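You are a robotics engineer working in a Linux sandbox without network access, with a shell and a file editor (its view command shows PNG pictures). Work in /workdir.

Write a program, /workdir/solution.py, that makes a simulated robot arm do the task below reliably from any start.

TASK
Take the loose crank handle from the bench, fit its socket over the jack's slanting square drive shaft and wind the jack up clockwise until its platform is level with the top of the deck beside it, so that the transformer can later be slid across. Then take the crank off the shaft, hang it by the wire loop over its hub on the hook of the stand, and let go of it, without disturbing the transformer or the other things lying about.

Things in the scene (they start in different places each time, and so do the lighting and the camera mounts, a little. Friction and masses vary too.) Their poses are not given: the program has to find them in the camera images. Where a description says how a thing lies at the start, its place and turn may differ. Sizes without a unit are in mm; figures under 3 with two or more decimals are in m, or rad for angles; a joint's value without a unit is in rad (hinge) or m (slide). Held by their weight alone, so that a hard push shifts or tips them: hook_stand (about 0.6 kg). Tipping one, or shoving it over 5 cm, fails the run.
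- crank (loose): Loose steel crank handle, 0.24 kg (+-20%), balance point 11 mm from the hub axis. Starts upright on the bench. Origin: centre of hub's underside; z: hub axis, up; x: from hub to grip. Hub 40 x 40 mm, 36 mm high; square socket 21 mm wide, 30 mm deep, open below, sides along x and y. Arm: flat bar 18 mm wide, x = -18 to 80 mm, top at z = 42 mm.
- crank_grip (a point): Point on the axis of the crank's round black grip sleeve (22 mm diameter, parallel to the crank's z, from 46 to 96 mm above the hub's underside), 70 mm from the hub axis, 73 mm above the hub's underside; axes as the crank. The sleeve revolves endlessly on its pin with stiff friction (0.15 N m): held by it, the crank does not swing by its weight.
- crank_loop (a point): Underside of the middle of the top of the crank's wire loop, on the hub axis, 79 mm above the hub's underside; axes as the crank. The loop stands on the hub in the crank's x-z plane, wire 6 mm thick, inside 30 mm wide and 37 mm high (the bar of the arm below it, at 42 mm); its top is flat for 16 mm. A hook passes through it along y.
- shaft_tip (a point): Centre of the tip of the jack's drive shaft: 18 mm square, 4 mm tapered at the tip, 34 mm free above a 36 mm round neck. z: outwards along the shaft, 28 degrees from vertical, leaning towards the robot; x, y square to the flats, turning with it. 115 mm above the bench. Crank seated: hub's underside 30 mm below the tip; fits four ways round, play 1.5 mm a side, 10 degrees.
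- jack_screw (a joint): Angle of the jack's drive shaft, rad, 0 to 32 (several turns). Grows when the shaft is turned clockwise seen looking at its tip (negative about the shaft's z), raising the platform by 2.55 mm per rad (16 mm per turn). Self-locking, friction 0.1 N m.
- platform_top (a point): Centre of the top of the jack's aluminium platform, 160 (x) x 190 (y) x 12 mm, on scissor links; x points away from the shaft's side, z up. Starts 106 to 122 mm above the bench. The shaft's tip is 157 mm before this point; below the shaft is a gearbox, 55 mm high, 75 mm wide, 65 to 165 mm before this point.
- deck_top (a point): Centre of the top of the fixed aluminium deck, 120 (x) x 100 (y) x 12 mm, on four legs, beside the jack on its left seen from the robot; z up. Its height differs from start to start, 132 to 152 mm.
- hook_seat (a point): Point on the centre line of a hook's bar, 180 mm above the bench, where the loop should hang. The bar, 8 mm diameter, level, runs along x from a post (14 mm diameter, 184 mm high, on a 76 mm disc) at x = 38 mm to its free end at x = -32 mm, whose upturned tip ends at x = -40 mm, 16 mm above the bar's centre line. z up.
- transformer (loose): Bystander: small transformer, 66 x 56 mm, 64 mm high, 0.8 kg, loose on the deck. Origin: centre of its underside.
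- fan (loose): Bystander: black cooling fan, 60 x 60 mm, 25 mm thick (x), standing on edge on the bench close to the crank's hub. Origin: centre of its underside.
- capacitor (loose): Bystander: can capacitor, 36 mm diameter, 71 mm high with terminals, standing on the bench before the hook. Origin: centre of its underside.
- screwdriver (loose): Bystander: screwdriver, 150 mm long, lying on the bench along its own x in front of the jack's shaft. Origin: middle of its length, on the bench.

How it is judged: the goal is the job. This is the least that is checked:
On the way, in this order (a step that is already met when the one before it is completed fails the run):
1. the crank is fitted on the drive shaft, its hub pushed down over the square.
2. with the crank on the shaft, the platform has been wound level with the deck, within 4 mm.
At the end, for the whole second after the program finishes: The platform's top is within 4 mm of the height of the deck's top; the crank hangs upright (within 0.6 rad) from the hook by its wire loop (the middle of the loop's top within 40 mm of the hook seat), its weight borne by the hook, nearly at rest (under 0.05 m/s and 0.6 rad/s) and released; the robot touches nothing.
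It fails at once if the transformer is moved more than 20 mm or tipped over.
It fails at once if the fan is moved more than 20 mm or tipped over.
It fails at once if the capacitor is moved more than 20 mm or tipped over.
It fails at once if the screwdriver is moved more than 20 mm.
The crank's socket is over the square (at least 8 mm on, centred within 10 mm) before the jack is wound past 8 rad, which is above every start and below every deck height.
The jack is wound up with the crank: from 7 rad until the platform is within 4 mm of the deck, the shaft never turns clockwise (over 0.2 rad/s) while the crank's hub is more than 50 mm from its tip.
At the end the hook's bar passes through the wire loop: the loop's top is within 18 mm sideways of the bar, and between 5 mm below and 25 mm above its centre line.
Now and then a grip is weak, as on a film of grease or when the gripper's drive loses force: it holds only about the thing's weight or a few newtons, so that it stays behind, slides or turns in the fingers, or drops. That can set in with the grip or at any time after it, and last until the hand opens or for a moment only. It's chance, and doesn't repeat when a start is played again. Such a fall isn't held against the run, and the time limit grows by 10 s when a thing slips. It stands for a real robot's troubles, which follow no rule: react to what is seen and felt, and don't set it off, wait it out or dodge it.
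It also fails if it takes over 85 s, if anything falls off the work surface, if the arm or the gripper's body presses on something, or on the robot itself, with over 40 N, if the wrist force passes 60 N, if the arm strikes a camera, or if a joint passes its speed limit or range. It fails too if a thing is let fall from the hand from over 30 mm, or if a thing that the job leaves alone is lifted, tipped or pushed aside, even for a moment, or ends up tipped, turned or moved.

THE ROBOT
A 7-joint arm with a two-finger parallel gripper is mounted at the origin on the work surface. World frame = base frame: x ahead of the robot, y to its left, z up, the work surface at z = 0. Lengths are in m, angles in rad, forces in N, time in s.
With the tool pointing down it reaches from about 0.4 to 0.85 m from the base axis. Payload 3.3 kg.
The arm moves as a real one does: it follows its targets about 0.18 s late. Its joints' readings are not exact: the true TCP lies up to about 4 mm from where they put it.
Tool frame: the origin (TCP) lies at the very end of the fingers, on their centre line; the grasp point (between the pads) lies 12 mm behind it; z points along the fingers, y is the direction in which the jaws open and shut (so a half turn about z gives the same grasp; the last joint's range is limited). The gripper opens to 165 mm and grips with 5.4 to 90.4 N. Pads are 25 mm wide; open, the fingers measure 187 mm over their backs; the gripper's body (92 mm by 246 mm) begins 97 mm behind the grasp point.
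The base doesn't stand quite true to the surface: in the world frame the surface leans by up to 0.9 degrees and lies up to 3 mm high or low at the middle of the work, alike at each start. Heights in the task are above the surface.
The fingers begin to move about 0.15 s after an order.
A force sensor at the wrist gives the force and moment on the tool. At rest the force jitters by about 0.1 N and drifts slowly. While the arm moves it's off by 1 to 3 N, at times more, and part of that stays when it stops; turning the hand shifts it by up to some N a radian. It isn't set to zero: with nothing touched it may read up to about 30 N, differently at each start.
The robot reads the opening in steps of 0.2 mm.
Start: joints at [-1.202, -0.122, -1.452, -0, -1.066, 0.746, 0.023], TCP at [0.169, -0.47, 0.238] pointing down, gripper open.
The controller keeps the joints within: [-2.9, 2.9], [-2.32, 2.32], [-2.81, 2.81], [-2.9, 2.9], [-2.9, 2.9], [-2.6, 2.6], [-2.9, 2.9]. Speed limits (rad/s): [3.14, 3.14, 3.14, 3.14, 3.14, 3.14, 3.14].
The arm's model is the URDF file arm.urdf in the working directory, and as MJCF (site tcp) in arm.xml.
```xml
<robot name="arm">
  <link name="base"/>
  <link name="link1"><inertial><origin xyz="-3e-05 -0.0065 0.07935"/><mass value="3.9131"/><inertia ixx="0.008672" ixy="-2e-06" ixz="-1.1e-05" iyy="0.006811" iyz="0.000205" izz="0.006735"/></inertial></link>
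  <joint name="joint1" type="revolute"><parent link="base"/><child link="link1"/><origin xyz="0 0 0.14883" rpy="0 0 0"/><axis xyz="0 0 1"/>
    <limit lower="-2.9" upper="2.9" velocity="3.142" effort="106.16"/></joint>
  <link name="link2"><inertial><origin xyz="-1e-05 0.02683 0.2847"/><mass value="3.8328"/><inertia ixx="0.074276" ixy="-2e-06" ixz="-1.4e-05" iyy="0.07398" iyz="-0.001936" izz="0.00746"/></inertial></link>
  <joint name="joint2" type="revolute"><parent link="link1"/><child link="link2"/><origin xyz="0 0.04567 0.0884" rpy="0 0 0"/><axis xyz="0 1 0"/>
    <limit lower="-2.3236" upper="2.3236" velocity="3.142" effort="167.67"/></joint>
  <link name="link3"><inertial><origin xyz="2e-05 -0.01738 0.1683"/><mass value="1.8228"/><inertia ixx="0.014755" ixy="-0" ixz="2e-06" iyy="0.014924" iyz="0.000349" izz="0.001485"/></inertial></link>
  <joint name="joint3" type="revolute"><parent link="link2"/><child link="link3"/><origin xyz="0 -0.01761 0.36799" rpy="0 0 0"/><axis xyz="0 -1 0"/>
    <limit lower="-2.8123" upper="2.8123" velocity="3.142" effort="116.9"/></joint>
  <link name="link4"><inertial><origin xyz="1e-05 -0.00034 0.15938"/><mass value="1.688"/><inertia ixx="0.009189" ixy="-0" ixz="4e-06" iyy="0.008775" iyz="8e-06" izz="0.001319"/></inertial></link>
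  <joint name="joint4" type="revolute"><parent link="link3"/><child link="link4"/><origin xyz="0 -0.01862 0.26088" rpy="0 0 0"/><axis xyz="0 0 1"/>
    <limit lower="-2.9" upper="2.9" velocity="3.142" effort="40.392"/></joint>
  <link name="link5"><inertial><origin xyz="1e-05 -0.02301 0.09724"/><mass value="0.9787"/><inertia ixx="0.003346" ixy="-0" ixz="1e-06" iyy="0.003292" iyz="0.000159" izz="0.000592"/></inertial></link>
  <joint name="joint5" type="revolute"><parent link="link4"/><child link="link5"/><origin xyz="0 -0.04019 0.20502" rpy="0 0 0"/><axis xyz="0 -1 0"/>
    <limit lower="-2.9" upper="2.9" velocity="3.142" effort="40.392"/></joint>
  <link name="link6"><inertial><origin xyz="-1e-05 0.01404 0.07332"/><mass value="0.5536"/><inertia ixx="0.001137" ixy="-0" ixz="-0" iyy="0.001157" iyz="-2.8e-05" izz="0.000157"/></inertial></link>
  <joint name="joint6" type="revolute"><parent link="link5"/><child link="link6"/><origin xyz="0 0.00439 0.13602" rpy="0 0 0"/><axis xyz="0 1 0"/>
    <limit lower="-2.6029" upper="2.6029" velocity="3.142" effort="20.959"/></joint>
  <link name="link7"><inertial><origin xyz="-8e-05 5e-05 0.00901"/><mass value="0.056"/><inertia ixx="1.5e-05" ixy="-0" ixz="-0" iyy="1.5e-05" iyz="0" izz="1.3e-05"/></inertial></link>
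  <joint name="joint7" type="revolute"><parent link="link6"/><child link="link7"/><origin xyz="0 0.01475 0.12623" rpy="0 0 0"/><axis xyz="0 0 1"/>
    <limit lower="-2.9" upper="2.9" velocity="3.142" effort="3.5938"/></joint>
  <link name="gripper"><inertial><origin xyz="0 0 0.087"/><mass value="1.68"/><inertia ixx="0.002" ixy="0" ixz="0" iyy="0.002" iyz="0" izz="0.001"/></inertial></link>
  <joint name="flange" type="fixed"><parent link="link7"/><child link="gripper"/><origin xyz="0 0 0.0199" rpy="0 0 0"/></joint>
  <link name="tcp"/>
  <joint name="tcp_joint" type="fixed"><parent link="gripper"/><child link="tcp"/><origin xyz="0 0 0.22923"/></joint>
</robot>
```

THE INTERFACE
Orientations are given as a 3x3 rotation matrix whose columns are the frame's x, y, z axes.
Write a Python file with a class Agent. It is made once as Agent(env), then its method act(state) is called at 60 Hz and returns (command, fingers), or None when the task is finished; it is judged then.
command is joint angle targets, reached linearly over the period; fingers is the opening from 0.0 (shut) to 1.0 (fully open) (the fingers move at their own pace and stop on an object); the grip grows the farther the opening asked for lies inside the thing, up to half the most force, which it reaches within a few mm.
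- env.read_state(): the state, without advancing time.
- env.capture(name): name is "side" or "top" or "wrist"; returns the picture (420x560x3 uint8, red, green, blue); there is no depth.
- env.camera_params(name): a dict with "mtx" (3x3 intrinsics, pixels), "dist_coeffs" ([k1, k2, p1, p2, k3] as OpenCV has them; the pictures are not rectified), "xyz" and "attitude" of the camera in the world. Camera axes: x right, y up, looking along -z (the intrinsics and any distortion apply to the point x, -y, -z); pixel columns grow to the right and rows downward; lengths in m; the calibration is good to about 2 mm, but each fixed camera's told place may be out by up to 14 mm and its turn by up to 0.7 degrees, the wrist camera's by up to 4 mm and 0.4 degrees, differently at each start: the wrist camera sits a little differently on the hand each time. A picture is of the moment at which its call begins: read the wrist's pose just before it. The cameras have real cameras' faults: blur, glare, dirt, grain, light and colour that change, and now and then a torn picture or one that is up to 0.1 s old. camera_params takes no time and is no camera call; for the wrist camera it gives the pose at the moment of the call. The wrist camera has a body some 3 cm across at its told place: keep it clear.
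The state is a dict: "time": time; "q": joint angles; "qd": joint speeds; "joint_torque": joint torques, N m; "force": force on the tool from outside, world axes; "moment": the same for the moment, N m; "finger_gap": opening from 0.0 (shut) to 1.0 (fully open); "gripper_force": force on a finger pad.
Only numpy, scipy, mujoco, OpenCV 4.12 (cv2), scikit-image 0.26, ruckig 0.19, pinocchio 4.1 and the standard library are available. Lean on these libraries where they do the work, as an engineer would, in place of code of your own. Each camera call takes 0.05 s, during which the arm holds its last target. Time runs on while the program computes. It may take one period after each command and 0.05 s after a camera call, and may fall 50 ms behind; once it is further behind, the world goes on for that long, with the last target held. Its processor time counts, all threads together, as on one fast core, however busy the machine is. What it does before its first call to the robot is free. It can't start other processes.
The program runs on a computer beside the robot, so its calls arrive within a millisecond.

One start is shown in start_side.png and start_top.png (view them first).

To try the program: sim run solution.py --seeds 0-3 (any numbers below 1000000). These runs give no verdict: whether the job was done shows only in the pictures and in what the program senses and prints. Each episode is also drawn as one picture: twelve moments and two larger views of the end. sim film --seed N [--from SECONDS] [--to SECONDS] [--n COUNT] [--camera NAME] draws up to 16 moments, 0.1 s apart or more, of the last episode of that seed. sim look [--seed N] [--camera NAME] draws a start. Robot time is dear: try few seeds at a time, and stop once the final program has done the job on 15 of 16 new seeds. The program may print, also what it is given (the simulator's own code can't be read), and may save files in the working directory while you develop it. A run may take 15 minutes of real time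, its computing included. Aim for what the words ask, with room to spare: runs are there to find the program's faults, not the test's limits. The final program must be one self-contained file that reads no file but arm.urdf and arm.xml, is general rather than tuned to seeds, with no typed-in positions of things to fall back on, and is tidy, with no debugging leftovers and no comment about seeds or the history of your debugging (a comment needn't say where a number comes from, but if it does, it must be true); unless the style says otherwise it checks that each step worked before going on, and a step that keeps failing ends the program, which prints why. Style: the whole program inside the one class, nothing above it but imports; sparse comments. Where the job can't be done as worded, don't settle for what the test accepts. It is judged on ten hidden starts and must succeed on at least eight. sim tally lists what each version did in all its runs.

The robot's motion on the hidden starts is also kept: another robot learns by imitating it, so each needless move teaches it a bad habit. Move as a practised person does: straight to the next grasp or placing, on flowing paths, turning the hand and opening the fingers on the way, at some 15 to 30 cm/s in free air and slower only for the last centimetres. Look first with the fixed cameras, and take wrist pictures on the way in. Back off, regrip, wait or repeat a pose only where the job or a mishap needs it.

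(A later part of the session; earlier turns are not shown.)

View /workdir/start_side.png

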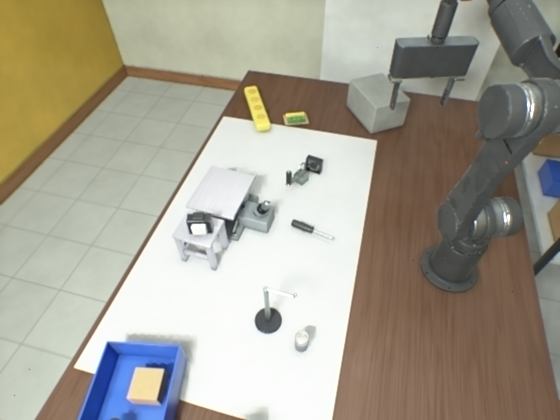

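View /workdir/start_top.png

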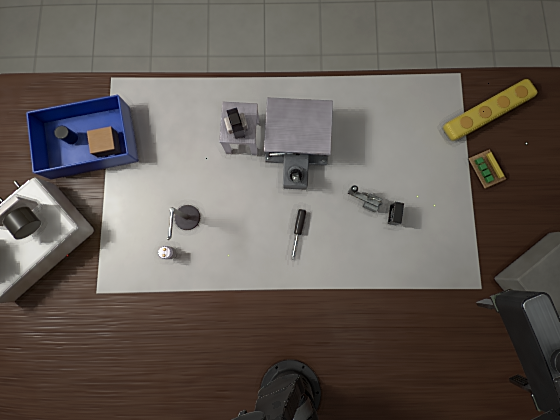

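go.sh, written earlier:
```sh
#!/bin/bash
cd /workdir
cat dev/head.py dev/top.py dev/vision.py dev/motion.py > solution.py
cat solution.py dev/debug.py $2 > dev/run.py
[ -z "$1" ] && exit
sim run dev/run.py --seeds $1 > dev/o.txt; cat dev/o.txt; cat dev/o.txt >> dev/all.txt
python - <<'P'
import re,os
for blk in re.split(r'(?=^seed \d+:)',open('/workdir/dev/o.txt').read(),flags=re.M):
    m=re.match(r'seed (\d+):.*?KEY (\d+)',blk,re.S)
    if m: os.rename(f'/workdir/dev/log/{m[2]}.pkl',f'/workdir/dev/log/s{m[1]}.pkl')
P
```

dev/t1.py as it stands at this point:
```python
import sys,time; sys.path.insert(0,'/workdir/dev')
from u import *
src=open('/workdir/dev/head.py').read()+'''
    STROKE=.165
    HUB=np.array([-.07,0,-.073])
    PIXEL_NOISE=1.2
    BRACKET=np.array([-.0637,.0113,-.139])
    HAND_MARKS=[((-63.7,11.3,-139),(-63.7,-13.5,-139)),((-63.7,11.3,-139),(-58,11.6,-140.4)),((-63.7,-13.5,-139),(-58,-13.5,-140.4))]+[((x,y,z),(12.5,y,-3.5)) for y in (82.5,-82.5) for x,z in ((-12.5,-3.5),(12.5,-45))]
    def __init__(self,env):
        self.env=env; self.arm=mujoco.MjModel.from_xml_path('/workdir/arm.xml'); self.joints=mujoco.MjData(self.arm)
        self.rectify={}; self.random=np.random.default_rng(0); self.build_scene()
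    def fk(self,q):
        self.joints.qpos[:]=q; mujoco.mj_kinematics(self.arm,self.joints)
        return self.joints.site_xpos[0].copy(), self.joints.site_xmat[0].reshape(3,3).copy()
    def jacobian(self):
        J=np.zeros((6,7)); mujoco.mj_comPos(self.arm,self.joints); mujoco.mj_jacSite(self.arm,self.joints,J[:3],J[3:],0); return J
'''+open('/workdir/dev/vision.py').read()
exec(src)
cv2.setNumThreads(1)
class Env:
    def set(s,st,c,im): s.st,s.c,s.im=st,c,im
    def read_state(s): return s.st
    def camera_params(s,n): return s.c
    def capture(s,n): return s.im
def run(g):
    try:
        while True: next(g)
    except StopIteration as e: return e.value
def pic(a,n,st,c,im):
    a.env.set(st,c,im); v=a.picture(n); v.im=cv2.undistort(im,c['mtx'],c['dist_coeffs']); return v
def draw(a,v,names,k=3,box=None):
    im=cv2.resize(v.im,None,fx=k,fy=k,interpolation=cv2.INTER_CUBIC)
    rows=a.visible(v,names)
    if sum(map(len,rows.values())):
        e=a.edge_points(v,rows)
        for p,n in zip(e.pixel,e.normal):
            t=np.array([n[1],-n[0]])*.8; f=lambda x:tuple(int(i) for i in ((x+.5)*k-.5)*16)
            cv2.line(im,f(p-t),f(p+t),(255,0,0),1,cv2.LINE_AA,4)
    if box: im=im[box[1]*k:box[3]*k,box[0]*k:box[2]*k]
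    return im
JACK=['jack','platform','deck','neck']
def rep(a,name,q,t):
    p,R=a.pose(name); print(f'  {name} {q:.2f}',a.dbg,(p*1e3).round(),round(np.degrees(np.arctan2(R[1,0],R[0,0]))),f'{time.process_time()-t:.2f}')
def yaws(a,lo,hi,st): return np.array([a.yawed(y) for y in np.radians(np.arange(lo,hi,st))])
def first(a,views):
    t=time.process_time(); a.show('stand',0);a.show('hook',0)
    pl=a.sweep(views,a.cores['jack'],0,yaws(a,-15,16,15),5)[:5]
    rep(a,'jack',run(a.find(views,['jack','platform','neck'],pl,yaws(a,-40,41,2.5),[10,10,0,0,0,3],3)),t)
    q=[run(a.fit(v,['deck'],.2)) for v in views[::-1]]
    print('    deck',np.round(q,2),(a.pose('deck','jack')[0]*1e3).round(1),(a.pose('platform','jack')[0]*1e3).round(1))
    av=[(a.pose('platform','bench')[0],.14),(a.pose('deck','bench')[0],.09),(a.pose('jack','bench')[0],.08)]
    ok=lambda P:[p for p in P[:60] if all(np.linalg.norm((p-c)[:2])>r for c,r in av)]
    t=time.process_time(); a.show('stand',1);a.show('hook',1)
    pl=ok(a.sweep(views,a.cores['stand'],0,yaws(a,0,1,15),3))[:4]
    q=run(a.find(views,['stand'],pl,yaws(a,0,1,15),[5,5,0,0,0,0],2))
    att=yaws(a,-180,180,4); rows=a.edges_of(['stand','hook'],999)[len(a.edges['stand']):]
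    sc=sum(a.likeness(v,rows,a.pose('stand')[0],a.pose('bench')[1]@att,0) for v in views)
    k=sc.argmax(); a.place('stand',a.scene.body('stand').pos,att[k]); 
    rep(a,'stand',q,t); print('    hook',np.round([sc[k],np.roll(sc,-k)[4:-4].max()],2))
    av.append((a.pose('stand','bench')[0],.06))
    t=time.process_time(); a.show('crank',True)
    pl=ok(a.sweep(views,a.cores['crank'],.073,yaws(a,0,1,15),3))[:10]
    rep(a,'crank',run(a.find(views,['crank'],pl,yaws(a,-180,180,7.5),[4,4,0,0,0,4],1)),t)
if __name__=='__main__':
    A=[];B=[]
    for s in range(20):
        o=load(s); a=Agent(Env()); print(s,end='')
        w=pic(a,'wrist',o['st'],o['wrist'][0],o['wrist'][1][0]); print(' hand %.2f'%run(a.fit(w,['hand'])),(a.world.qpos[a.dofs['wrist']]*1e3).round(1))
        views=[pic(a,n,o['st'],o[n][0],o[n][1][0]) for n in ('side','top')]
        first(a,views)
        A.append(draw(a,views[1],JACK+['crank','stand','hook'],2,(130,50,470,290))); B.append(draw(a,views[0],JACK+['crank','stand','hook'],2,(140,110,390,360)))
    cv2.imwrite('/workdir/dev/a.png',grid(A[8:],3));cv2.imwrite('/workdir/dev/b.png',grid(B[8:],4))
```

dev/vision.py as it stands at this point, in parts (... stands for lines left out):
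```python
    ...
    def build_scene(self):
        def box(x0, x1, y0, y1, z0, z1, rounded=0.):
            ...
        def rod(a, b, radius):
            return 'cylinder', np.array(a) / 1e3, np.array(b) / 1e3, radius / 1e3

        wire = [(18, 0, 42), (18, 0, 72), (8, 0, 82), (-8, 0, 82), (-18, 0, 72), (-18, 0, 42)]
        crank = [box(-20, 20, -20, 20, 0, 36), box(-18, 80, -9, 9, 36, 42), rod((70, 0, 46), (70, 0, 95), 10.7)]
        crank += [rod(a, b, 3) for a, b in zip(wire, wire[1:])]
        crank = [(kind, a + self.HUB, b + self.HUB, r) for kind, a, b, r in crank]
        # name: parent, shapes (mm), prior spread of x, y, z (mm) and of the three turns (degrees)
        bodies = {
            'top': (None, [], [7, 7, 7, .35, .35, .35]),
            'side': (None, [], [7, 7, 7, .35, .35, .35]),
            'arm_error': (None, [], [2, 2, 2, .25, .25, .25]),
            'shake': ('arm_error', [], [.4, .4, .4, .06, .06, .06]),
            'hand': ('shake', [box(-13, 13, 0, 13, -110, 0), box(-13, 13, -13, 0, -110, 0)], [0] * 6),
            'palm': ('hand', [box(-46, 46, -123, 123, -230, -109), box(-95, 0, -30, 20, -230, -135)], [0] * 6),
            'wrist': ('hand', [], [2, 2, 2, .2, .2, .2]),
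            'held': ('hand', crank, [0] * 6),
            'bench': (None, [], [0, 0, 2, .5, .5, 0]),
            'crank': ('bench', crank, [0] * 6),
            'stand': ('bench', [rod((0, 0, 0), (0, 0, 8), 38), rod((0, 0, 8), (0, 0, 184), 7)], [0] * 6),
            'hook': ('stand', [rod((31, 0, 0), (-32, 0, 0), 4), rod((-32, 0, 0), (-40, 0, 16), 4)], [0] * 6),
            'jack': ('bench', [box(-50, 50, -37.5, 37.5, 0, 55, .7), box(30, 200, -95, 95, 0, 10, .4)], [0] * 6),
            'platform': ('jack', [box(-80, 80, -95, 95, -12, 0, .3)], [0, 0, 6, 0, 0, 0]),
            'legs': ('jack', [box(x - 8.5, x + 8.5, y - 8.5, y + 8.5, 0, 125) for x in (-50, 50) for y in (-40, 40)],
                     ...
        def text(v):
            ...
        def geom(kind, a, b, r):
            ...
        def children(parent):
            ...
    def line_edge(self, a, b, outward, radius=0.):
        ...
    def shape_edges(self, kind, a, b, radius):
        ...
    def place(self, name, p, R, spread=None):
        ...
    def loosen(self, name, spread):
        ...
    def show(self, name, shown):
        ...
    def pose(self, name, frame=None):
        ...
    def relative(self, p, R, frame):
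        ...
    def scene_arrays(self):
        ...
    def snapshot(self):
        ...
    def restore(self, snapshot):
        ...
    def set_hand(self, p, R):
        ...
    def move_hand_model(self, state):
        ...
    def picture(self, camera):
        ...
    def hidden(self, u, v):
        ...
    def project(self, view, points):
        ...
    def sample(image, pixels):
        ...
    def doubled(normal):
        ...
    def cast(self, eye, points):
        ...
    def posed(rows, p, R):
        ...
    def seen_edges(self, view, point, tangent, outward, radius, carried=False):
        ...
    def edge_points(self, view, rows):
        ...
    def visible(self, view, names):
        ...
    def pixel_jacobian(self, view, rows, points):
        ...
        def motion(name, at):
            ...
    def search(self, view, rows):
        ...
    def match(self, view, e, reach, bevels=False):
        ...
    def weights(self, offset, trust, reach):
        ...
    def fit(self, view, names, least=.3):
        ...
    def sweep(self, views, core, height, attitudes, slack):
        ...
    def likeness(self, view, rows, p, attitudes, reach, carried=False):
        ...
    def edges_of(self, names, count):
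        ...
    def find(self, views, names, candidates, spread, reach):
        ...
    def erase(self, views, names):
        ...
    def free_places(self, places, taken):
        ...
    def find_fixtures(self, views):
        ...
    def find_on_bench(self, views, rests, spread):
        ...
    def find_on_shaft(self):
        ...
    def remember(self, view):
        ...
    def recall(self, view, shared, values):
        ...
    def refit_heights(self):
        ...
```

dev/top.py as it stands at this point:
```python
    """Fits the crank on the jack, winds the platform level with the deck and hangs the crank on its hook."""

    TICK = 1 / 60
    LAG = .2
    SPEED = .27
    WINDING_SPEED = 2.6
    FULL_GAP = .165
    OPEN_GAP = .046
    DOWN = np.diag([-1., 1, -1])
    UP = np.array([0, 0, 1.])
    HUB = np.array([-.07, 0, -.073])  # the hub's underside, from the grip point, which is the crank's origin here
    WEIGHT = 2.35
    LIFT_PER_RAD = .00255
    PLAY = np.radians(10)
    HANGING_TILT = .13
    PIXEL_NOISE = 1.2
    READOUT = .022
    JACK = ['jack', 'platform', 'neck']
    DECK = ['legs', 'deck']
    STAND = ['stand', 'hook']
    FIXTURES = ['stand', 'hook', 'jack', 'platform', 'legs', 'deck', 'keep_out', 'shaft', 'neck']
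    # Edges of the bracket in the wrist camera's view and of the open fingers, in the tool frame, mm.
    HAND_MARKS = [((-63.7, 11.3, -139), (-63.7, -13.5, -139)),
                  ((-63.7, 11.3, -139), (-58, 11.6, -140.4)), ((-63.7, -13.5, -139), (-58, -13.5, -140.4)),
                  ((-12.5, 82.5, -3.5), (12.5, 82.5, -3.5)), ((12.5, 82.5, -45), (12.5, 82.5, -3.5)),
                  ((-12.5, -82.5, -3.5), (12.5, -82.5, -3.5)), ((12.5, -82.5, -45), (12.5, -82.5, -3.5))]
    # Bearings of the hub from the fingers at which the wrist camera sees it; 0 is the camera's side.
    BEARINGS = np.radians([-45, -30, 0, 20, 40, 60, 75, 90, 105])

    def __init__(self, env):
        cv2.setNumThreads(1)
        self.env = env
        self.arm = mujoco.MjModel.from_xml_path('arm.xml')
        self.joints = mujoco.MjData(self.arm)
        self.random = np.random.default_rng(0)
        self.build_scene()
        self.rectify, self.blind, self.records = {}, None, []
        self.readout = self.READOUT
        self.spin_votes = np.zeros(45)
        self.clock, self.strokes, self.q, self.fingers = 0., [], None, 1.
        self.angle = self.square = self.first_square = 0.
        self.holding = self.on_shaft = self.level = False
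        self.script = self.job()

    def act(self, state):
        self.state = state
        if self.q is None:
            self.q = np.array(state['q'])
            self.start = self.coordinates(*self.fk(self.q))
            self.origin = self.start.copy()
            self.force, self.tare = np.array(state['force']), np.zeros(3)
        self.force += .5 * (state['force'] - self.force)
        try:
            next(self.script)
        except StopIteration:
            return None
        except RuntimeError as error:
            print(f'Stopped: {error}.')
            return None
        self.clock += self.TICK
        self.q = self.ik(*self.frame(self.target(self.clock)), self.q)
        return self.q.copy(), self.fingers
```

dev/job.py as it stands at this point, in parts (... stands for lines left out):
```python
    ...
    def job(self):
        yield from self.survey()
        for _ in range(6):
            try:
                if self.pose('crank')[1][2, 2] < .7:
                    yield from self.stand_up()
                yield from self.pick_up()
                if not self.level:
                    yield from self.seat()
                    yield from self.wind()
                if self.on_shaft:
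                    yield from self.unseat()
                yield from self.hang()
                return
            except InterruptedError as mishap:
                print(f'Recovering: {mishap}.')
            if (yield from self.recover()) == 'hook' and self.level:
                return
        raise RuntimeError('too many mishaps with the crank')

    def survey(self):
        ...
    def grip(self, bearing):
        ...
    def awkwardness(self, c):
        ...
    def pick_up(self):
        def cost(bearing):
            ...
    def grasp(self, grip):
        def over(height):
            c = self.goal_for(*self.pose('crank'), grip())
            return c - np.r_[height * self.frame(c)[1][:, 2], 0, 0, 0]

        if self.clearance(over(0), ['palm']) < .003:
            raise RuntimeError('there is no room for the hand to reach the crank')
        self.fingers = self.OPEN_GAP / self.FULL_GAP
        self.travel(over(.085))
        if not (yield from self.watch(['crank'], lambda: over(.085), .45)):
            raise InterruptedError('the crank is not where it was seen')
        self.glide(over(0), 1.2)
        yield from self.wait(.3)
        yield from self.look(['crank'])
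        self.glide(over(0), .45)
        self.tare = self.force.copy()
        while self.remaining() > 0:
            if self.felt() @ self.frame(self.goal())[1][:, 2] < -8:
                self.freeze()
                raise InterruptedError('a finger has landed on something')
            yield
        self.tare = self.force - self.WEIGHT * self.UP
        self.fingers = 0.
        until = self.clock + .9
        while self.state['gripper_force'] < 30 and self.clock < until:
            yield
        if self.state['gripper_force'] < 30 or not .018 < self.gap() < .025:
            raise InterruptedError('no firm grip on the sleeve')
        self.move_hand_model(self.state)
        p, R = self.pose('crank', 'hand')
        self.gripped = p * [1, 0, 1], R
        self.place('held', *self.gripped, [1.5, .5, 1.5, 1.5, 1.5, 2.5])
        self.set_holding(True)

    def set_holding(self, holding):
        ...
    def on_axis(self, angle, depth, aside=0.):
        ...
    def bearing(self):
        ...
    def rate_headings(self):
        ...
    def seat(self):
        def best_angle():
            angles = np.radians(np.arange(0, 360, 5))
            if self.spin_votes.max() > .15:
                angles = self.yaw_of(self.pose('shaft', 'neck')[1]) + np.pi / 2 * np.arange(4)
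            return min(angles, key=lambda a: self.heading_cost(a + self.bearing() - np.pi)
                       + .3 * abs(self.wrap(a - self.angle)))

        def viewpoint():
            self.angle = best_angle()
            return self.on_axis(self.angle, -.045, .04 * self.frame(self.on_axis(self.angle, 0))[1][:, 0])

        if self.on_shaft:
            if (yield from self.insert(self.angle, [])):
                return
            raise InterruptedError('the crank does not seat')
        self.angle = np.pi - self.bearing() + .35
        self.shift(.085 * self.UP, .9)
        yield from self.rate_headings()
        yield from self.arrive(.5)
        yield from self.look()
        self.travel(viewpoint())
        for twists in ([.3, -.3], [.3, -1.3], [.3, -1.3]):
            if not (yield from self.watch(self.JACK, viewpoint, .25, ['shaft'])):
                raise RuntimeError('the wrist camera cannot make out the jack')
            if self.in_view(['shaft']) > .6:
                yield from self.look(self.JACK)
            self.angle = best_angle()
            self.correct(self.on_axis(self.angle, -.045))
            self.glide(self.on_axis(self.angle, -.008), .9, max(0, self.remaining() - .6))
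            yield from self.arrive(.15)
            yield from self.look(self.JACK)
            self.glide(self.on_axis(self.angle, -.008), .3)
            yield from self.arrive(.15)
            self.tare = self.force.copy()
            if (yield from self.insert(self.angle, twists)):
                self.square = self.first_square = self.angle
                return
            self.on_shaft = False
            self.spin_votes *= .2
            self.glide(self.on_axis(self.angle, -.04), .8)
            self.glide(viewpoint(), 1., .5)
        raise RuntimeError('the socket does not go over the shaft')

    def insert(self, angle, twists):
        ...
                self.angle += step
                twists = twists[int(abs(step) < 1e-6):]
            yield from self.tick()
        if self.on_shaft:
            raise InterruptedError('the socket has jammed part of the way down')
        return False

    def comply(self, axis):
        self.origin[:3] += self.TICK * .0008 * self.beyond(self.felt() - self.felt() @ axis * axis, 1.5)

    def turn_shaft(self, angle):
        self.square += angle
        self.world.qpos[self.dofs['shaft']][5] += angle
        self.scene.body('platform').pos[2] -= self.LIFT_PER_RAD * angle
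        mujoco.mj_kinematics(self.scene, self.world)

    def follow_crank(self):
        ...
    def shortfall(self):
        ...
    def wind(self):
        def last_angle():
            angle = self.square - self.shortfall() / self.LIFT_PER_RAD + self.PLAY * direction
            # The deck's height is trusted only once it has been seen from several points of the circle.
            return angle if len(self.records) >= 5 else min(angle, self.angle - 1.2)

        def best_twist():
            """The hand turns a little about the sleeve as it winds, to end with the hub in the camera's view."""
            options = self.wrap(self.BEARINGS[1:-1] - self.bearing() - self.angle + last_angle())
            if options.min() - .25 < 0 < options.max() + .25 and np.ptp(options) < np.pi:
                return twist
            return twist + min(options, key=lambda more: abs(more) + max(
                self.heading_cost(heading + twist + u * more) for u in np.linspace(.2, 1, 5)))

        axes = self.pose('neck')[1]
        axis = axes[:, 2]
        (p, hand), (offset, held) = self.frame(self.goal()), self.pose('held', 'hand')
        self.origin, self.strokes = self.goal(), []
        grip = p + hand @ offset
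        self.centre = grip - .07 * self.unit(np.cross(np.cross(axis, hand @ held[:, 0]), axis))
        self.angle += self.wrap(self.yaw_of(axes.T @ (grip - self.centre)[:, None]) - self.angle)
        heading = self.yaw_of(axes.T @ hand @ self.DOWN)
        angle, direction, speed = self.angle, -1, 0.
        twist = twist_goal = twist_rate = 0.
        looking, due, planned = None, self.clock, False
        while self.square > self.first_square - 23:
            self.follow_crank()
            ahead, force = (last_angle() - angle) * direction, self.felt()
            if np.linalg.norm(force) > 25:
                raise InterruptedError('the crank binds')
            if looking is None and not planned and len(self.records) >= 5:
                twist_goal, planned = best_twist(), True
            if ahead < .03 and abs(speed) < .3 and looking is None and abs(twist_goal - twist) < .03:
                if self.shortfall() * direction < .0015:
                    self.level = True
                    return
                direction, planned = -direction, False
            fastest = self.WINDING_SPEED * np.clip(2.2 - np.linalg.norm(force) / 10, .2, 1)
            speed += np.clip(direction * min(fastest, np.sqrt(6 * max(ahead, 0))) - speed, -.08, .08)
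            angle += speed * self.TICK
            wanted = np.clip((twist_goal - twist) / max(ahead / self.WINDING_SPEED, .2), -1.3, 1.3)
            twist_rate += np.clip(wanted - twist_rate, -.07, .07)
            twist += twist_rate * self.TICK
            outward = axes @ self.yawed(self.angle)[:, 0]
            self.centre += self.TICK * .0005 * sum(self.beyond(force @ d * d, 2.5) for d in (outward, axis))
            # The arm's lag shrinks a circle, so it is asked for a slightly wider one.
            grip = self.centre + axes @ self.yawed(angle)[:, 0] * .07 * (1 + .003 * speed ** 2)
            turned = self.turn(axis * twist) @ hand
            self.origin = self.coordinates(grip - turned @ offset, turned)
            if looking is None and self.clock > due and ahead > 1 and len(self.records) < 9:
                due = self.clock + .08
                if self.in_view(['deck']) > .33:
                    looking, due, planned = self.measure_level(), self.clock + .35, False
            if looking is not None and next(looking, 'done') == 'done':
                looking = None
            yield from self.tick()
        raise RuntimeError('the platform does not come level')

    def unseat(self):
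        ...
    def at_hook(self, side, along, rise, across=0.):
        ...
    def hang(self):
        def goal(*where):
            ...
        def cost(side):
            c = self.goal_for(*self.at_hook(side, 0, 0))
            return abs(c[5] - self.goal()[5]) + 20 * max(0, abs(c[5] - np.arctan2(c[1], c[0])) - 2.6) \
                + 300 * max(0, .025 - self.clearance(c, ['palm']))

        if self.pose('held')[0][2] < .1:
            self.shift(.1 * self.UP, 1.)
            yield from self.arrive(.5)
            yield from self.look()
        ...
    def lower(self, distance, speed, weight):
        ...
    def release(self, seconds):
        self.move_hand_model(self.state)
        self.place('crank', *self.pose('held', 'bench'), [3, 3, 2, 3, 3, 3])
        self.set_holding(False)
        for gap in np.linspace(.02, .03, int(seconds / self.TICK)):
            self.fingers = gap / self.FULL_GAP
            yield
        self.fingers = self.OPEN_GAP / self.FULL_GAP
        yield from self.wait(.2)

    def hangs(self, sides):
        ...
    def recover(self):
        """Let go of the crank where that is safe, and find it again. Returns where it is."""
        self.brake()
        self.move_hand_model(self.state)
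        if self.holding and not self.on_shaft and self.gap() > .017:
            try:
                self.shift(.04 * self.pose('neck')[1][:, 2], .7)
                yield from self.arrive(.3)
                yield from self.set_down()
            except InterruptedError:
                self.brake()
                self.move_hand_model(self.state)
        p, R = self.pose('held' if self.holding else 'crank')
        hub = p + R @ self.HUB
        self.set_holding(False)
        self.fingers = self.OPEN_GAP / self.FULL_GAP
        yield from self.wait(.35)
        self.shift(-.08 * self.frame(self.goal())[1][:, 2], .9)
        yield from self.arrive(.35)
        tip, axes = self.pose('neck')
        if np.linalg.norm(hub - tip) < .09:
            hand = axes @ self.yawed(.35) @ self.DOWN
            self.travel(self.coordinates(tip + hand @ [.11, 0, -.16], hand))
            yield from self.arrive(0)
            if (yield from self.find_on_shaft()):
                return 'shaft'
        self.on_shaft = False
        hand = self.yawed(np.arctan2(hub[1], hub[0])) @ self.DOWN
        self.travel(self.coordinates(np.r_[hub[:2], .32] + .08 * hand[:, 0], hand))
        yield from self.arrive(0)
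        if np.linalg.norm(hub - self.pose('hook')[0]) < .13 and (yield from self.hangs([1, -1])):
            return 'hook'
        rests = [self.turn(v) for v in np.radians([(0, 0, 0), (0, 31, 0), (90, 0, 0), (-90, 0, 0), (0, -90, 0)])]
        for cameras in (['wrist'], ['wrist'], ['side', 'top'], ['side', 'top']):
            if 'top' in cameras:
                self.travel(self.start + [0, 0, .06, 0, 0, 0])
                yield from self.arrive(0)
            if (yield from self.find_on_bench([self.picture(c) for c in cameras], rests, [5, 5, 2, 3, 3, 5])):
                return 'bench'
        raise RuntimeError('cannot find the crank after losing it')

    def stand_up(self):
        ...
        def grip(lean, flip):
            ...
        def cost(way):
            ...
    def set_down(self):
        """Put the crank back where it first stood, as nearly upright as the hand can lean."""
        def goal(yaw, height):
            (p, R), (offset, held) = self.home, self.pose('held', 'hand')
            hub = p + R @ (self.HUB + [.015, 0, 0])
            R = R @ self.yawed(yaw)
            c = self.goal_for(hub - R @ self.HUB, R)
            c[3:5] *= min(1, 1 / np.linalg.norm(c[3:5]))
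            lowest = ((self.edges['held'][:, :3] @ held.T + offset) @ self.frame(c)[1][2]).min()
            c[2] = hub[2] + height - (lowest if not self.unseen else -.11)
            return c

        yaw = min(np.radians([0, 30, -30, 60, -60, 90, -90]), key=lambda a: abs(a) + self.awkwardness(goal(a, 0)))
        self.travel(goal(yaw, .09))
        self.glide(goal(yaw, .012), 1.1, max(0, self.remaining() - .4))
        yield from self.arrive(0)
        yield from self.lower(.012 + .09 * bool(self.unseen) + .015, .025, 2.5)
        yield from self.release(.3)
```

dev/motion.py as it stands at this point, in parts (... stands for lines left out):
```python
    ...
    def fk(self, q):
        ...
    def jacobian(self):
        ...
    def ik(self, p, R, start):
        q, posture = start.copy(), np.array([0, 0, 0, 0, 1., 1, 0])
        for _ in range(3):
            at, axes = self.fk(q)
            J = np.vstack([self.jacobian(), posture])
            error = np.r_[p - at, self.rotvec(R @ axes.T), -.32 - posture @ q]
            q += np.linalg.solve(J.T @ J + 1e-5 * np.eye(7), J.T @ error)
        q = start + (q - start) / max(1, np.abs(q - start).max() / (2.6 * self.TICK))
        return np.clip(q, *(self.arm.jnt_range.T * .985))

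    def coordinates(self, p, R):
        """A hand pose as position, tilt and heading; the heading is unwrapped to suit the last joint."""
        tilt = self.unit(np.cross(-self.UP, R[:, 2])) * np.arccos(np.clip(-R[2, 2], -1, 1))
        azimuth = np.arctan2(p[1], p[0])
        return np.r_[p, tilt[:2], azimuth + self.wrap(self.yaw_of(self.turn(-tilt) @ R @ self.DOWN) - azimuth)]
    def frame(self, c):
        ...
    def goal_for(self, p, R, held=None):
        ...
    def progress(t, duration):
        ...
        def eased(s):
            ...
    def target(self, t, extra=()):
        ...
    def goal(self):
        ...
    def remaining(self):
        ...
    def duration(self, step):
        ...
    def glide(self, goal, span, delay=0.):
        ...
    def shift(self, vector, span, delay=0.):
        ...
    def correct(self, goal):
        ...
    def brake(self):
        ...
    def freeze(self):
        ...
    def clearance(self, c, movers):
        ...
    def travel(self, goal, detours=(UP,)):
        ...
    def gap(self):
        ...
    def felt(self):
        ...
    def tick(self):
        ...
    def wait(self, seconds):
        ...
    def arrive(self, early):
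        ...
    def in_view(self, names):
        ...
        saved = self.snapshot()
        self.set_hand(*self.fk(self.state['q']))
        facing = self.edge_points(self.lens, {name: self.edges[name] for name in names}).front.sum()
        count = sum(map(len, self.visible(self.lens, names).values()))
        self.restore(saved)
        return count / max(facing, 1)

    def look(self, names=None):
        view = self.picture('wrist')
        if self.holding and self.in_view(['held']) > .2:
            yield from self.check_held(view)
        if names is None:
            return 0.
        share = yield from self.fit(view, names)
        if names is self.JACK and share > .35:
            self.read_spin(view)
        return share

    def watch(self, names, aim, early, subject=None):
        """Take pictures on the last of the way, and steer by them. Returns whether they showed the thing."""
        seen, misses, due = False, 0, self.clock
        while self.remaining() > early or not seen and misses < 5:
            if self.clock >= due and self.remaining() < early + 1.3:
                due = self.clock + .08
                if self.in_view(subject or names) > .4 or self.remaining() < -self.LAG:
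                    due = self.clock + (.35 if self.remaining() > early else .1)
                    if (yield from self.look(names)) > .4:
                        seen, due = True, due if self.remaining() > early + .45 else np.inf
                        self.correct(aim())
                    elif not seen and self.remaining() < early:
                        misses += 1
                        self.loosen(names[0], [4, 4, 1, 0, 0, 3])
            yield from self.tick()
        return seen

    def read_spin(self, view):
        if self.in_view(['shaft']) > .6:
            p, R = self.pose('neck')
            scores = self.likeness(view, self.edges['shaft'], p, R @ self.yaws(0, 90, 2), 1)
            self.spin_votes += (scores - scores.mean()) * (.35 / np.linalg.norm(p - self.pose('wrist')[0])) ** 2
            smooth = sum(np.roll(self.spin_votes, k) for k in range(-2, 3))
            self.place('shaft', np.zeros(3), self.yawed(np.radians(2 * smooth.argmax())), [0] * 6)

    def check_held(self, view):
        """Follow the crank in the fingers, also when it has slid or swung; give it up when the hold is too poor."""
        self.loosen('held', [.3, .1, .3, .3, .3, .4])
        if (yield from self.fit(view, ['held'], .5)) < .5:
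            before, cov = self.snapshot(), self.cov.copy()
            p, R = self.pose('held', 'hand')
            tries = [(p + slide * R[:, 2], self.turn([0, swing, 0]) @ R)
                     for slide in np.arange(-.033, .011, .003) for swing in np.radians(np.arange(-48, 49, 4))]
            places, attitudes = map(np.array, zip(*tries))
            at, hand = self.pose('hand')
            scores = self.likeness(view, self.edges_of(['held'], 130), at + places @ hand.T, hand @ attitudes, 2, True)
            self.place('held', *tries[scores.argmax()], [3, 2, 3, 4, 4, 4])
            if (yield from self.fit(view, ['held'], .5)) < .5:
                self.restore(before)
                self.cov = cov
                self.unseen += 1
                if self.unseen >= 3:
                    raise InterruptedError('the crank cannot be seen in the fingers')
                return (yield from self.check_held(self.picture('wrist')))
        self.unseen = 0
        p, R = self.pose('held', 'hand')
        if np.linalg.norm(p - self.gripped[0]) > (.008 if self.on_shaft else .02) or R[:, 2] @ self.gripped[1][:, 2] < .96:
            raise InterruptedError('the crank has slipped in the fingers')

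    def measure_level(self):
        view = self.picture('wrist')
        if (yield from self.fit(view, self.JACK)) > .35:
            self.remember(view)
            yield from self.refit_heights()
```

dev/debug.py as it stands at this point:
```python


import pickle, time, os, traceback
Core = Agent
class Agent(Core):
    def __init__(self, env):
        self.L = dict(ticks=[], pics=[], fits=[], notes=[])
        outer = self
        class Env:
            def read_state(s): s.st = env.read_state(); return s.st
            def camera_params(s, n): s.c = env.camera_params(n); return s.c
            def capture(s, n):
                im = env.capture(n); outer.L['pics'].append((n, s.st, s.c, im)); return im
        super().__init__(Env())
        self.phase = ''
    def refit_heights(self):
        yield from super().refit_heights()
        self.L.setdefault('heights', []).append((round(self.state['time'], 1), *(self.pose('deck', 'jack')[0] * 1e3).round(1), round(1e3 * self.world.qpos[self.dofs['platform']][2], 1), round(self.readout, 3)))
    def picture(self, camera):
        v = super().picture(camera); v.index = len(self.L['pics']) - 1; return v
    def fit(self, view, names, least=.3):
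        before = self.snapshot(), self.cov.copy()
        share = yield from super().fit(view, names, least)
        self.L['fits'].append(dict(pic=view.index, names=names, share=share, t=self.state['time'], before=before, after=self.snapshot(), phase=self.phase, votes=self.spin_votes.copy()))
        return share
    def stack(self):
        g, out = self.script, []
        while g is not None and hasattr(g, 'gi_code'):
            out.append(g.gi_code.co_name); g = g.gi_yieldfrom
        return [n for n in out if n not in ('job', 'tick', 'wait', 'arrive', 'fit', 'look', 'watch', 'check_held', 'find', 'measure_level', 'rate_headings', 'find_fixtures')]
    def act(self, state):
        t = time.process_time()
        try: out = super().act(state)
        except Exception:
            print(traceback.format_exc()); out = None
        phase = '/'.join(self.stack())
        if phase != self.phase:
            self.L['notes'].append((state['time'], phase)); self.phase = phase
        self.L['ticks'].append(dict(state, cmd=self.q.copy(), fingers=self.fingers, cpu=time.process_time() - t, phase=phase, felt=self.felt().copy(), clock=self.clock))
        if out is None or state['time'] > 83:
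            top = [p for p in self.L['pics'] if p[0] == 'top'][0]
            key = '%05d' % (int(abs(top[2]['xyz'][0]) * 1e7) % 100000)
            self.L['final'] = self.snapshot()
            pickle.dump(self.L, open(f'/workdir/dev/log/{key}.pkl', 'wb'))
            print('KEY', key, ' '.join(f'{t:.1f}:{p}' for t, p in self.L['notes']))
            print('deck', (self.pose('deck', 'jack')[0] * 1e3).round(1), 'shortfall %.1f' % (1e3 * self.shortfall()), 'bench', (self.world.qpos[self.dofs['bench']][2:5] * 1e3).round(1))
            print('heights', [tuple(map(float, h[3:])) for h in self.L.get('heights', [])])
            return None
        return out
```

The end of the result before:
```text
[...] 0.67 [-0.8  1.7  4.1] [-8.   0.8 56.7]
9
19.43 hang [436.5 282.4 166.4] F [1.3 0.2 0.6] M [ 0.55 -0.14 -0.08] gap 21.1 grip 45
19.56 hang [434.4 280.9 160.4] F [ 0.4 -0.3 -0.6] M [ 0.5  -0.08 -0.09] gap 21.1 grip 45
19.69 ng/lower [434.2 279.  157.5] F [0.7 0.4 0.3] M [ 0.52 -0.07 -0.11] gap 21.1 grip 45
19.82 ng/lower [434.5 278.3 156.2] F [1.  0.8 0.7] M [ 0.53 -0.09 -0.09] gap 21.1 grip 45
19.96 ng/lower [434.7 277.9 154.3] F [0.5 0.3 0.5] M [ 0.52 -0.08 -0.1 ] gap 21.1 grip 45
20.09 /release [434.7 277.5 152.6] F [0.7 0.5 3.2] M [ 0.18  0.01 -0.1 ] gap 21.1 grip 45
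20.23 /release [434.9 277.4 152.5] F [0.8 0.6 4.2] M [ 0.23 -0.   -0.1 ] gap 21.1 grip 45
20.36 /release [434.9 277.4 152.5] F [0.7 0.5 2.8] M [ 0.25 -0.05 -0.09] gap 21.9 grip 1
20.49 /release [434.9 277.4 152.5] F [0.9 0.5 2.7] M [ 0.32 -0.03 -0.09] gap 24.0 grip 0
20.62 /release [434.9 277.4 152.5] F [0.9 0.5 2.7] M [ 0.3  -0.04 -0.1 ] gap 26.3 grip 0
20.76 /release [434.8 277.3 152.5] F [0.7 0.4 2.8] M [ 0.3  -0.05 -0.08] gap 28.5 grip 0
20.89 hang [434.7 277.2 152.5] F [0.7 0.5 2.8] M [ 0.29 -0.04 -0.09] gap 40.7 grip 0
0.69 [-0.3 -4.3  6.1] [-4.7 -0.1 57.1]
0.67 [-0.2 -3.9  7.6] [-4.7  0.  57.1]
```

```bash
cd /workdir && python - <<'E'
def edit(path):
    global s,P
    if P: open(P,'w').write(s)
    P=path
    if path: s=open(path).read()
P=None
def rep(a,b):
    global s
    assert a in s,a
    s=s.replace(a,b)
def between(a,b,new):
    global s
    i=s.index(a); j=s.index(b,i); s=s[:i]+new+s[j:]
edit('dev/vision.py')
rep("box(x - 8.5, x + 8.5, y - 8.5, y + 8.5, 0, 125)","box(x - 8, x + 8, y - 8, y + 8, 0, 125)")
rep("box(30, 200, -95, 95, 0, 10, .4)","box(30, 200, -95, 95, 0, 12, .2)")
s+='''
    def height_surprise(self):
        """How far the side camera sees the platform from its reckoned height, if that is plainly wrong."""
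        view, (p, R) = self.picture('side'), self.pose('platform')
        offsets = np.arange(-.046, .011, .002)
        scores = self.likeness(view, self.visible(view, ['platform'])['platform'], p + offsets[:, None] * R[:, 2],
                               np.tile(R, (len(offsets), 1, 1)), 0)
        plain = scores.max() > .3 and scores[np.abs(offsets) < .005].max() < .5 * scores.max()
        return offsets[scores.argmax()] if plain else 0.
'''
edit('dev/top.py')
rep("READOUT = .022","READOUT = .026"); rep("HANGING_TILT = .13","HANGING_TILT = .1")
rep("self.angle = self.square = self.first_square = 0.","self.angle = self.square = self.wound = 0.")
edit('dev/job.py')
between("        self.fingers = 0.\n        until","        self.move_hand_model(self.state)\n        p, R = self.pose('crank', 'hand')",'''        for _ in range(3):
            self.fingers, until = 0., self.clock + .8
            while self.state['gripper_force'] < 30 and self.clock < until:
                yield
            if not .018 < self.gap() < .025:
                raise InterruptedError('the fingers have missed the sleeve')
            if self.state['gripper_force'] >= 30:
                break
            self.fingers = self.OPEN_GAP / self.FULL_GAP
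            yield from self.wait(.4)
        else:
            raise InterruptedError('the grip is weak')
''')
between("        if self.on_shaft:\n            if (yield from self.insert","    def comply",'''        if not self.on_shaft:
            self.angle = np.pi - self.bearing() + .35
            self.shift(.085 * self.UP, .9)
            yield from self.rate_headings()
            yield from self.arrive(.5)
            yield from self.look(slide=.006)
            self.travel(viewpoint())
        for twists in ([.3, -.3], [.3, -1.3], [.3, -1.3]):
            if not self.on_shaft:
                if not (yield from self.watch(self.JACK, viewpoint, .25, ['shaft'])):
                    raise RuntimeError('the wrist camera cannot make out the jack')
                if self.in_view(['shaft']) > .6:
                    yield from self.look(self.JACK)
                self.angle = best_angle()
                self.correct(self.on_axis(self.angle, -.045))
                self.glide(self.on_axis(self.angle, -.008), .9, max(0, self.remaining() - .6))
                yield from self.arrive(.15)
                yield from self.look(self.JACK)
                self.glide(self.on_axis(self.angle, -.008), .3)
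                yield from self.arrive(.15)
                self.tare = self.force.copy()
            if (yield from self.insert(twists)):
                yield from self.look()
                if self.depth() > .024:
                    self.spin_votes[:] = 0
                    return
            self.shift((self.depth() + .04) * self.pose('neck')[1][:, 2], 1.)
            yield from self.arrive(.3)
            self.on_shaft = False
            self.spin_votes *= .2
            self.correct(viewpoint())
        raise RuntimeError('the socket does not go over the shaft')

    def depth(self):
        return self.pose('neck')[1][:, 2] @ (self.on_axis(self.angle, 0)[:3] - self.fk(self.state['q'])[0])

    def insert(self, twists):
        """Feel the socket down the shaft. Where it sits on the square's corners, twist it by the given angles."""
        axis = self.pose('neck')[1][:, 2]
        angle, speed, blocked, until = self.angle, 0., 0., self.clock + 8
        while self.clock < until:
            depth, push = self.depth(), self.felt() @ axis
            if not self.on_shaft:
                self.on_shaft, self.square = depth > .012, self.angle
            if depth > .025 and push > 2.5 or depth > .034:
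                self.origin[:3] += axis * (axis @ (self.fk(self.state['q'])[0] - self.goal()[:3]) + .0005)
                return True
            wanted = (.045 if .007 < depth < .018 else .018) * np.clip(1 - push / 5, -.5, 1)
            speed += np.clip(wanted - speed, -.01, .004)
            self.origin[:3] -= self.TICK * speed * axis
            self.comply(axis)
            blocked = blocked + self.TICK if depth < .009 and (push > 3 or blocked) else 0.
            if blocked > .3 and depth < .0075:
                if not twists:
                    return False
                step = np.clip(angle + twists[0] - self.angle, -.5 * self.TICK, .5 * self.TICK)
                self.origin += self.on_axis(self.angle + step, 0) - self.on_axis(self.angle, 0)
                self.angle += step
                twists = twists[int(abs(step) < 1e-6):]
            yield from self.tick()
        return False

''')
rep("        self.square += angle\n","        self.square += angle\n        self.wound -= angle\n")
rep("""            # The deck's height is trusted only once it has been seen from several points of the circle.
            return angle if len(self.records) >= 5 else min(angle, self.angle - 1.2)
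""","""            # Every deck is over half a turn up, which is time enough to see it from several sides.
            return min(angle, self.square + self.wound - 3.6)
""")
rep("not planned and len(self.records) >= 5:","not planned and (len(self.records) >= 5 or self.wound > 3):")
rep("while self.square > self.first_square - 23:","while self.wound < 24 and self.clock < until:")
rep("        looking, due, planned = None, self.clock, False\n","        looking, due, planned, until = None, self.clock, False, self.clock + 25\n")
rep("""                if self.shortfall() * direction < .0015:
                    self.level = True
                    return
                direction, planned = -direction, False
""","""                self.scene.body('platform').pos[2] += self.height_surprise()
                mujoco.mj_kinematics(self.scene, self.world)
                if abs(self.shortfall()) < .0015:
                    self.level = True
                    return
                direction, planned = -np.sign(self.shortfall()), False
""")
rep("self.measure_level(), self.clock + .35","self.measure_level(), self.clock + .3")
between("        if self.holding and not self.on_shaft and self.gap() > .017:","        p, R = self.pose('held' if",'''        if self.holding and not self.on_shaft and self.gap() > .017:
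            try:
                if np.linalg.norm(self.pose('held', 'neck')[0]) < .14:
                    self.shift(.04 * self.pose('neck')[1][:, 2], .7)
                    yield from self.arrive(.3)
                yield from self.set_down()
            except InterruptedError:
                self.brake()
                self.move_hand_model(self.state)
''')
rep("""        self.travel(goal(yaw, .09))
        self.glide(goal(yaw, .012), 1.1, max(0, self.remaining() - .4))
""","""        if np.linalg.norm((goal(yaw, 0) - self.goal())[:2]) > .04:
            self.travel(goal(yaw, .09))
        self.glide(goal(yaw, .012), 1.1, max(0, self.remaining() - .4))
""")
rep("""            yield from self.arrive(.5)
            yield from self.look()
        side""","""            yield from self.arrive(.6)
            yield from self.look(slide=.006)
        side""")
edit('dev/motion.py')
rep("def look(self, names=None):","def look(self, names=None, slide=.02):")
rep("self.check_held(view)\n        if names","self.check_held(view, slide)\n        if names")
rep("if (yield from self.look(names)) > .4:","if (yield from self.look(names)) > .35:")
between("    def check_held","    def measure_level",'''    def check_held(self, view, slide):
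        """Follow the crank in the fingers, also when it has slid or swung; give it up when the hold is too poor."""
        self.loosen('held', [.3, .1, .3, .3, .3, .4])
        p, R = self.pose('held', 'hand')
        share = yield from self.fit(view, ['held'], .35)
        if share < .55:
            before, cov = self.snapshot(), self.cov.copy()
            tries = [(p + drop * R[:, 2], self.turn([0, swing, 0]) @ R)
                     for drop in np.arange(-.033, .011, .003) for swing in np.radians(np.arange(-48, 49, 4))]
            places, attitudes = map(np.array, zip(*tries))
            at, hand = self.pose('hand')
            scores = self.likeness(view, self.edges_of(['held'], 100), at + places @ hand.T, hand @ attitudes, 1, True)
            self.place('held', *tries[scores.argmax()], [3, 2, 3, 4, 4, 4])
            if (yield from self.fit(view, ['held'])) > max(share + .08, .45):
                share = 1.
            else:
                self.restore(before)
                self.cov = cov
        self.unseen = 0 if share >= .35 else self.unseen + 1
        if self.unseen >= 3:
            raise InterruptedError('the crank cannot be seen in the fingers')
        if self.unseen:
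            return (yield from self.check_held(self.picture('wrist'), slide))
        p, R = self.pose('held', 'hand')
        if np.linalg.norm(p - self.gripped[0]) > slide or R[:, 2] @ self.gripped[1][:, 2] < np.cos(15 * slide):
            raise InterruptedError('the crank has slipped in the fingers')

''')
edit(None)
E
cat > dev/slip.py <<'E'


Sound = Agent
PLAN = {'38854': ('seat', 0., 9, .0225), '65386': ('seat', 1.6, 9, .0235), '50327': ('wind', 1.3, 9, .0235), '71284': ('unseat', .2, 9, .0225),
        '92346': ('hang', 1.2, 9, .0235), '06094': ('seat', 1.5, .07, .0225), '42674': ('hang', 1., .07, .0225), '12732': ('seat/insert', .3, 9, .0225)}
class Agent(Sound):
    """injects one grip loss: phase, delay, length, gap"""
    began = None; over = False
    def act(self, state):
        if self.began is not None and not self.over and state['finger_gap'] * .165 > .02: state = dict(state, gripper_force=45.)
        out = super().act(state)
        top = [p for p in self.L['pics'] if p[0] == 'top']
        if out is None or not top or self.over: return out
        phase, delay, length, gap = PLAN['%05d' % (int(abs(top[0][2]['xyz'][0]) * 1e7) % 100000)]
        if self.began is None and self.phase == phase: self.began = state['time'] + delay; print('INJECT', phase, round(self.began, 2))
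        if self.began is not None and state['time'] >= self.began:
            if self.fingers > 0 or state['time'] > self.began + length or self.felt()[2] > 1e9: self.over = True
            elif length > 1 and state['time'] > self.began + .9: self.over = True
            else: return out[0], gap / .165
        return out
E
sed -i "s/'find_fixtures')/'find_fixtures', 'release')/" dev/debug.py; dev/go.sh 0-7 dev/slip.py
```

```text
seed 0: ran (30.71 s, 0.49 s of it while the program computed)
  peaks (forces smoothed over 0.04 s; joint_speed as a share of its limit): {'wrist_N': 12.45, 'joint_speed': 0.33}
  printed:
    INJECT seat 4.16
    Recovering: the crank cannot be seen in the fingers.
    KEY 38854 0.0:survey 0.4:survey/find_on_bench 0.5:pick_up/grasp 4.2:seat 5.6:recover 7.7:recover/find_on_bench 8.2:pick_up/grasp 10.9:seat 14.0:seat/insert 15.7:seat 15.8:wind 22.0:unseat 23.2:hang 27.0:hang/lower 27.4:hang 29.2:hang/hangs 29.4:
    deck [127.  172.1 146.2] shortfall 0.2 bench [-3.   9.6  2.1]
    heights [(145.3, -1.1, 0.019), (145.6, -2.0, 0.017), (145.8, -2.2, 0.021), (145.9, -2.2, 0.02), (146.3, -2.0, 0.019), (146.5, -2.1, 0.021), (146.2, -2.1, 0.023)]
seed 1: ran (26.04 s, 0.84 s of it while the program computed)
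  peaks (forces smoothed over 0.04 s; joint_speed as a share of its limit): {'wrist_N': 4.18, 'joint_speed': 0.52}
  printed:
    INJECT seat 6.98
    Recovering: the crank has slipped in the fingers.
    Recovering: the crank has slipped in the fingers.
    Stopped: there is no room for the hand to reach the crank.
    KEY 65386 0.0:survey 0.4:survey/find_on_bench 0.5:pick_up/grasp 5.4:seat 7.3:recover 7.7:recover/set_down 8.1:recover 10.2:recover/find_on_shaft 10.4:recover 11.7:recover/find_on_bench 12.2:pick_up/grasp 16.1:seat 16.6:recover/set_down 19.4:recover/set_down/lower 20.5:recover/set_down 21.0:recover 24.2:recover/find_on_bench 24.7:
    deck [106.5 167.2 149.4] shortfall 41.6 bench [-2.   2.6  2.9]
    heights []
seed 2: ran (29.98 s, 0.12 s of it while the program computed)
  peaks (forces smoothed over 0.04 s; joint_speed as a share of its limit): {'wrist_N': 16.43, 'joint_speed': 0.47}
  printed:
    INJECT wind 13.21
    Recovering: the grip has gone slack.
    KEY 50327 0.0:survey 0.5:survey/find_on_bench 0.6:pick_up/grasp 5.9:seat 10.0:seat/insert 11.8:seat 11.9:wind 14.1:recover 16.0:recover/find_on_shaft 16.1:pick_up/grasp 19.6:seat 19.7:wind 21.6:unseat 22.8:hang 26.0:hang/lower 26.5:hang 28.2:hang/hangs 28.6:
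    deck [120.2 168.5 136.4] shortfall 0.2 bench [-1.2  2.8 -0.7]
    heights [(136.6, 7.2, 0.026), (136.6, 6.9, 0.027), (136.7, 7.0, 0.025), (136.6, 6.9, 0.024), (136.4, 6.7, 0.023)]
seed 3: ran (30.9 s, 0.07 s of it while the program computed)
  peaks (forces smoothed over 0.04 s; joint_speed as a share of its limit): {'wrist_N': 11.92, 'joint_speed': 0.58}
  printed:
    INJECT unseat 15.85
    Recovering: the crank has slipped in the fingers.
    KEY 71284 0.0:survey 0.4:survey/find_on_bench 0.5:pick_up/grasp 4.1:seat 7.4:seat/insert 9.1:seat 9.2:wind 15.7:unseat 17.1:recover 19.6:recover/find_on_shaft 19.7:pick_up/grasp 22.2:unseat 23.4:hang 27.1:hang/lower 27.6:hang 29.4:hang/hangs 29.6:
    deck [ 98.2 165.9 142.8] shortfall 0.2 bench [-0.9  0.4  0.7]
    heights [(145.6, -6.4, 0.019), (144.5, -6.8, 0.019), (144.6, -6.9, 0.021), (143.1, -7.6, 0.022), (143.1, -7.5, 0.023), (142.9, -7.6, 0.027), (142.8, -7.6, 0.028)]
seed 4: ran (24.64 s, 0.06 s of it while the program computed)
  peaks (forces smoothed over 0.04 s; joint_speed as a share of its limit): {'wrist_N': 11.11, 'joint_speed': 0.28}
  printed:
    INJECT hang 17.69
    KEY 92346 0.0:survey 0.4:survey/find_on_bench 0.5:pick_up/grasp 4.2:seat 7.3:seat/insert 9.1:seat 9.2:wind 15.3:unseat 16.5:hang 20.5:hang/lower 21.4:hang 23.1:hang/hangs 23.3:
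    deck [119.5 164.5 149.7] shortfall 0.1 bench [-2.   6.1  3. ]
    heights [(152.2, 3.1, 0.017), (150.8, 3.0, 0.019), (150.0, 2.7, 0.021), (150.5, 2.7, 0.022), (149.8, 2.4, 0.023), (149.7, 2.3, 0.022), (149.7, 2.3, 0.023)]
seed 5: ran (26.34 s, 0.06 s of it while the program computed)
  peaks (forces smoothed over 0.04 s; joint_speed as a share of its limit): {'wrist_N': 10.96, 'joint_speed': 0.43}
  printed:
    INJECT seat 7.51
    KEY 06094 0.0:survey 0.4:survey/find_on_bench 0.5:pick_up/grasp 6.0:seat 9.5:seat/insert 11.3:seat 11.4:wind 17.6:unseat 18.9:hang 22.7:hang/lower 23.1:hang 24.8:hang/hangs 25.0:
    deck [ 97.3 165.5 141.2] shortfall 0.1 bench [-2.5  6.8 -0.3]
    heights [(141.0, -6.3, 0.026), (140.9, -6.3, 0.027), (141.1, -6.5, 0.022), (141.1, -6.8, 0.026), (141.1, -7.1, 0.029), (141.2, -7.4, 0.03), (141.2, -7.6, 0.028)]
seed 6: ran (27.46 s, 0.06 s of it while the program computed)
  peaks (forces smoothed over 0.04 s; joint_speed as a share of its limit): {'wrist_N': 9.74, 'joint_speed': 0.55}
  printed:
    INJECT hang 20.66
    KEY 42674 0.0:survey 0.4:survey/find_on_bench 0.6:pick_up/grasp 6.0:seat 9.4:seat/insert 11.6:seat 11.7:wind 18.4:unseat 19.7:hang 23.7:hang/lower 24.2:hang 25.9:hang/hangs 26.2:
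    deck [133.5 167.7 145.7] shortfall 0.0 bench [-0.6 -0.2 -1.6]
    heights [(155.0, -5.0, 0.029), (158.9, -5.7, 0.029), (154.4, -5.5, 0.027), (146.5, -5.7, 0.024), (146.4, -5.6, 0.025), (145.7, -5.6, 0.028)]
seed 7: ran (43.05 s, 0.58 s of it while the program computed)
  peaks (forces smoothed over 0.04 s; joint_speed as a share of its limit): {'wrist_N': 14.87, 'joint_speed': 0.48}
  printed:
    INJECT seat/insert 9.32
    Recovering: the crank has slipped in the fingers.
    KEY 12732 0.0:survey 0.4:survey/find_on_bench 0.5:pick_up/grasp 5.6:seat 9.0:seat/insert 11.8:seat 13.0:recover 13.4:recover/set_down 15.9:recover/set_down/lower 16.3:recover/set_down 16.8:recover 19.8:recover/find_on_bench 20.4:pick_up/grasp 23.5:seat 26.6:seat/insert 29.2:seat 29.3:wind 33.9:unseat 35.1:hang 39.2:hang/lower 39.7:hang 41.5:hang/hangs 41.7:
    deck [106.3 171.9 130.8] shortfall 0.3 bench [-0.8  2.6  3.6]
    heights [(130.8, -4.8, 0.026), (131.7, -5.4, 0.028), (131.2, -5.6, 0.03), (130.8, -5.8, 0.031), (130.9, -6.2, 0.031), (131.0, -6.2, 0.03), (130.8, -6.2, 0.03)]
seed 0 drawn, picture: /workdir/pics/film_49_0.png
seed 1 drawn, picture: /workdir/pics/film_49_1.png
seed 2 drawn, picture: /workdir/pics/film_49_2.png
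seed 3 drawn, picture: /workdir/pics/film_49_3.png
seed 4 drawn, picture: /workdir/pics/film_49_4.png
seed 5 drawn, picture: /workdir/pics/film_49_5.png
seed 6 drawn, picture: /workdir/pics/film_49_6.png
seed 7 drawn, picture: /workdir/pics/film_49_7.png
8 run
```

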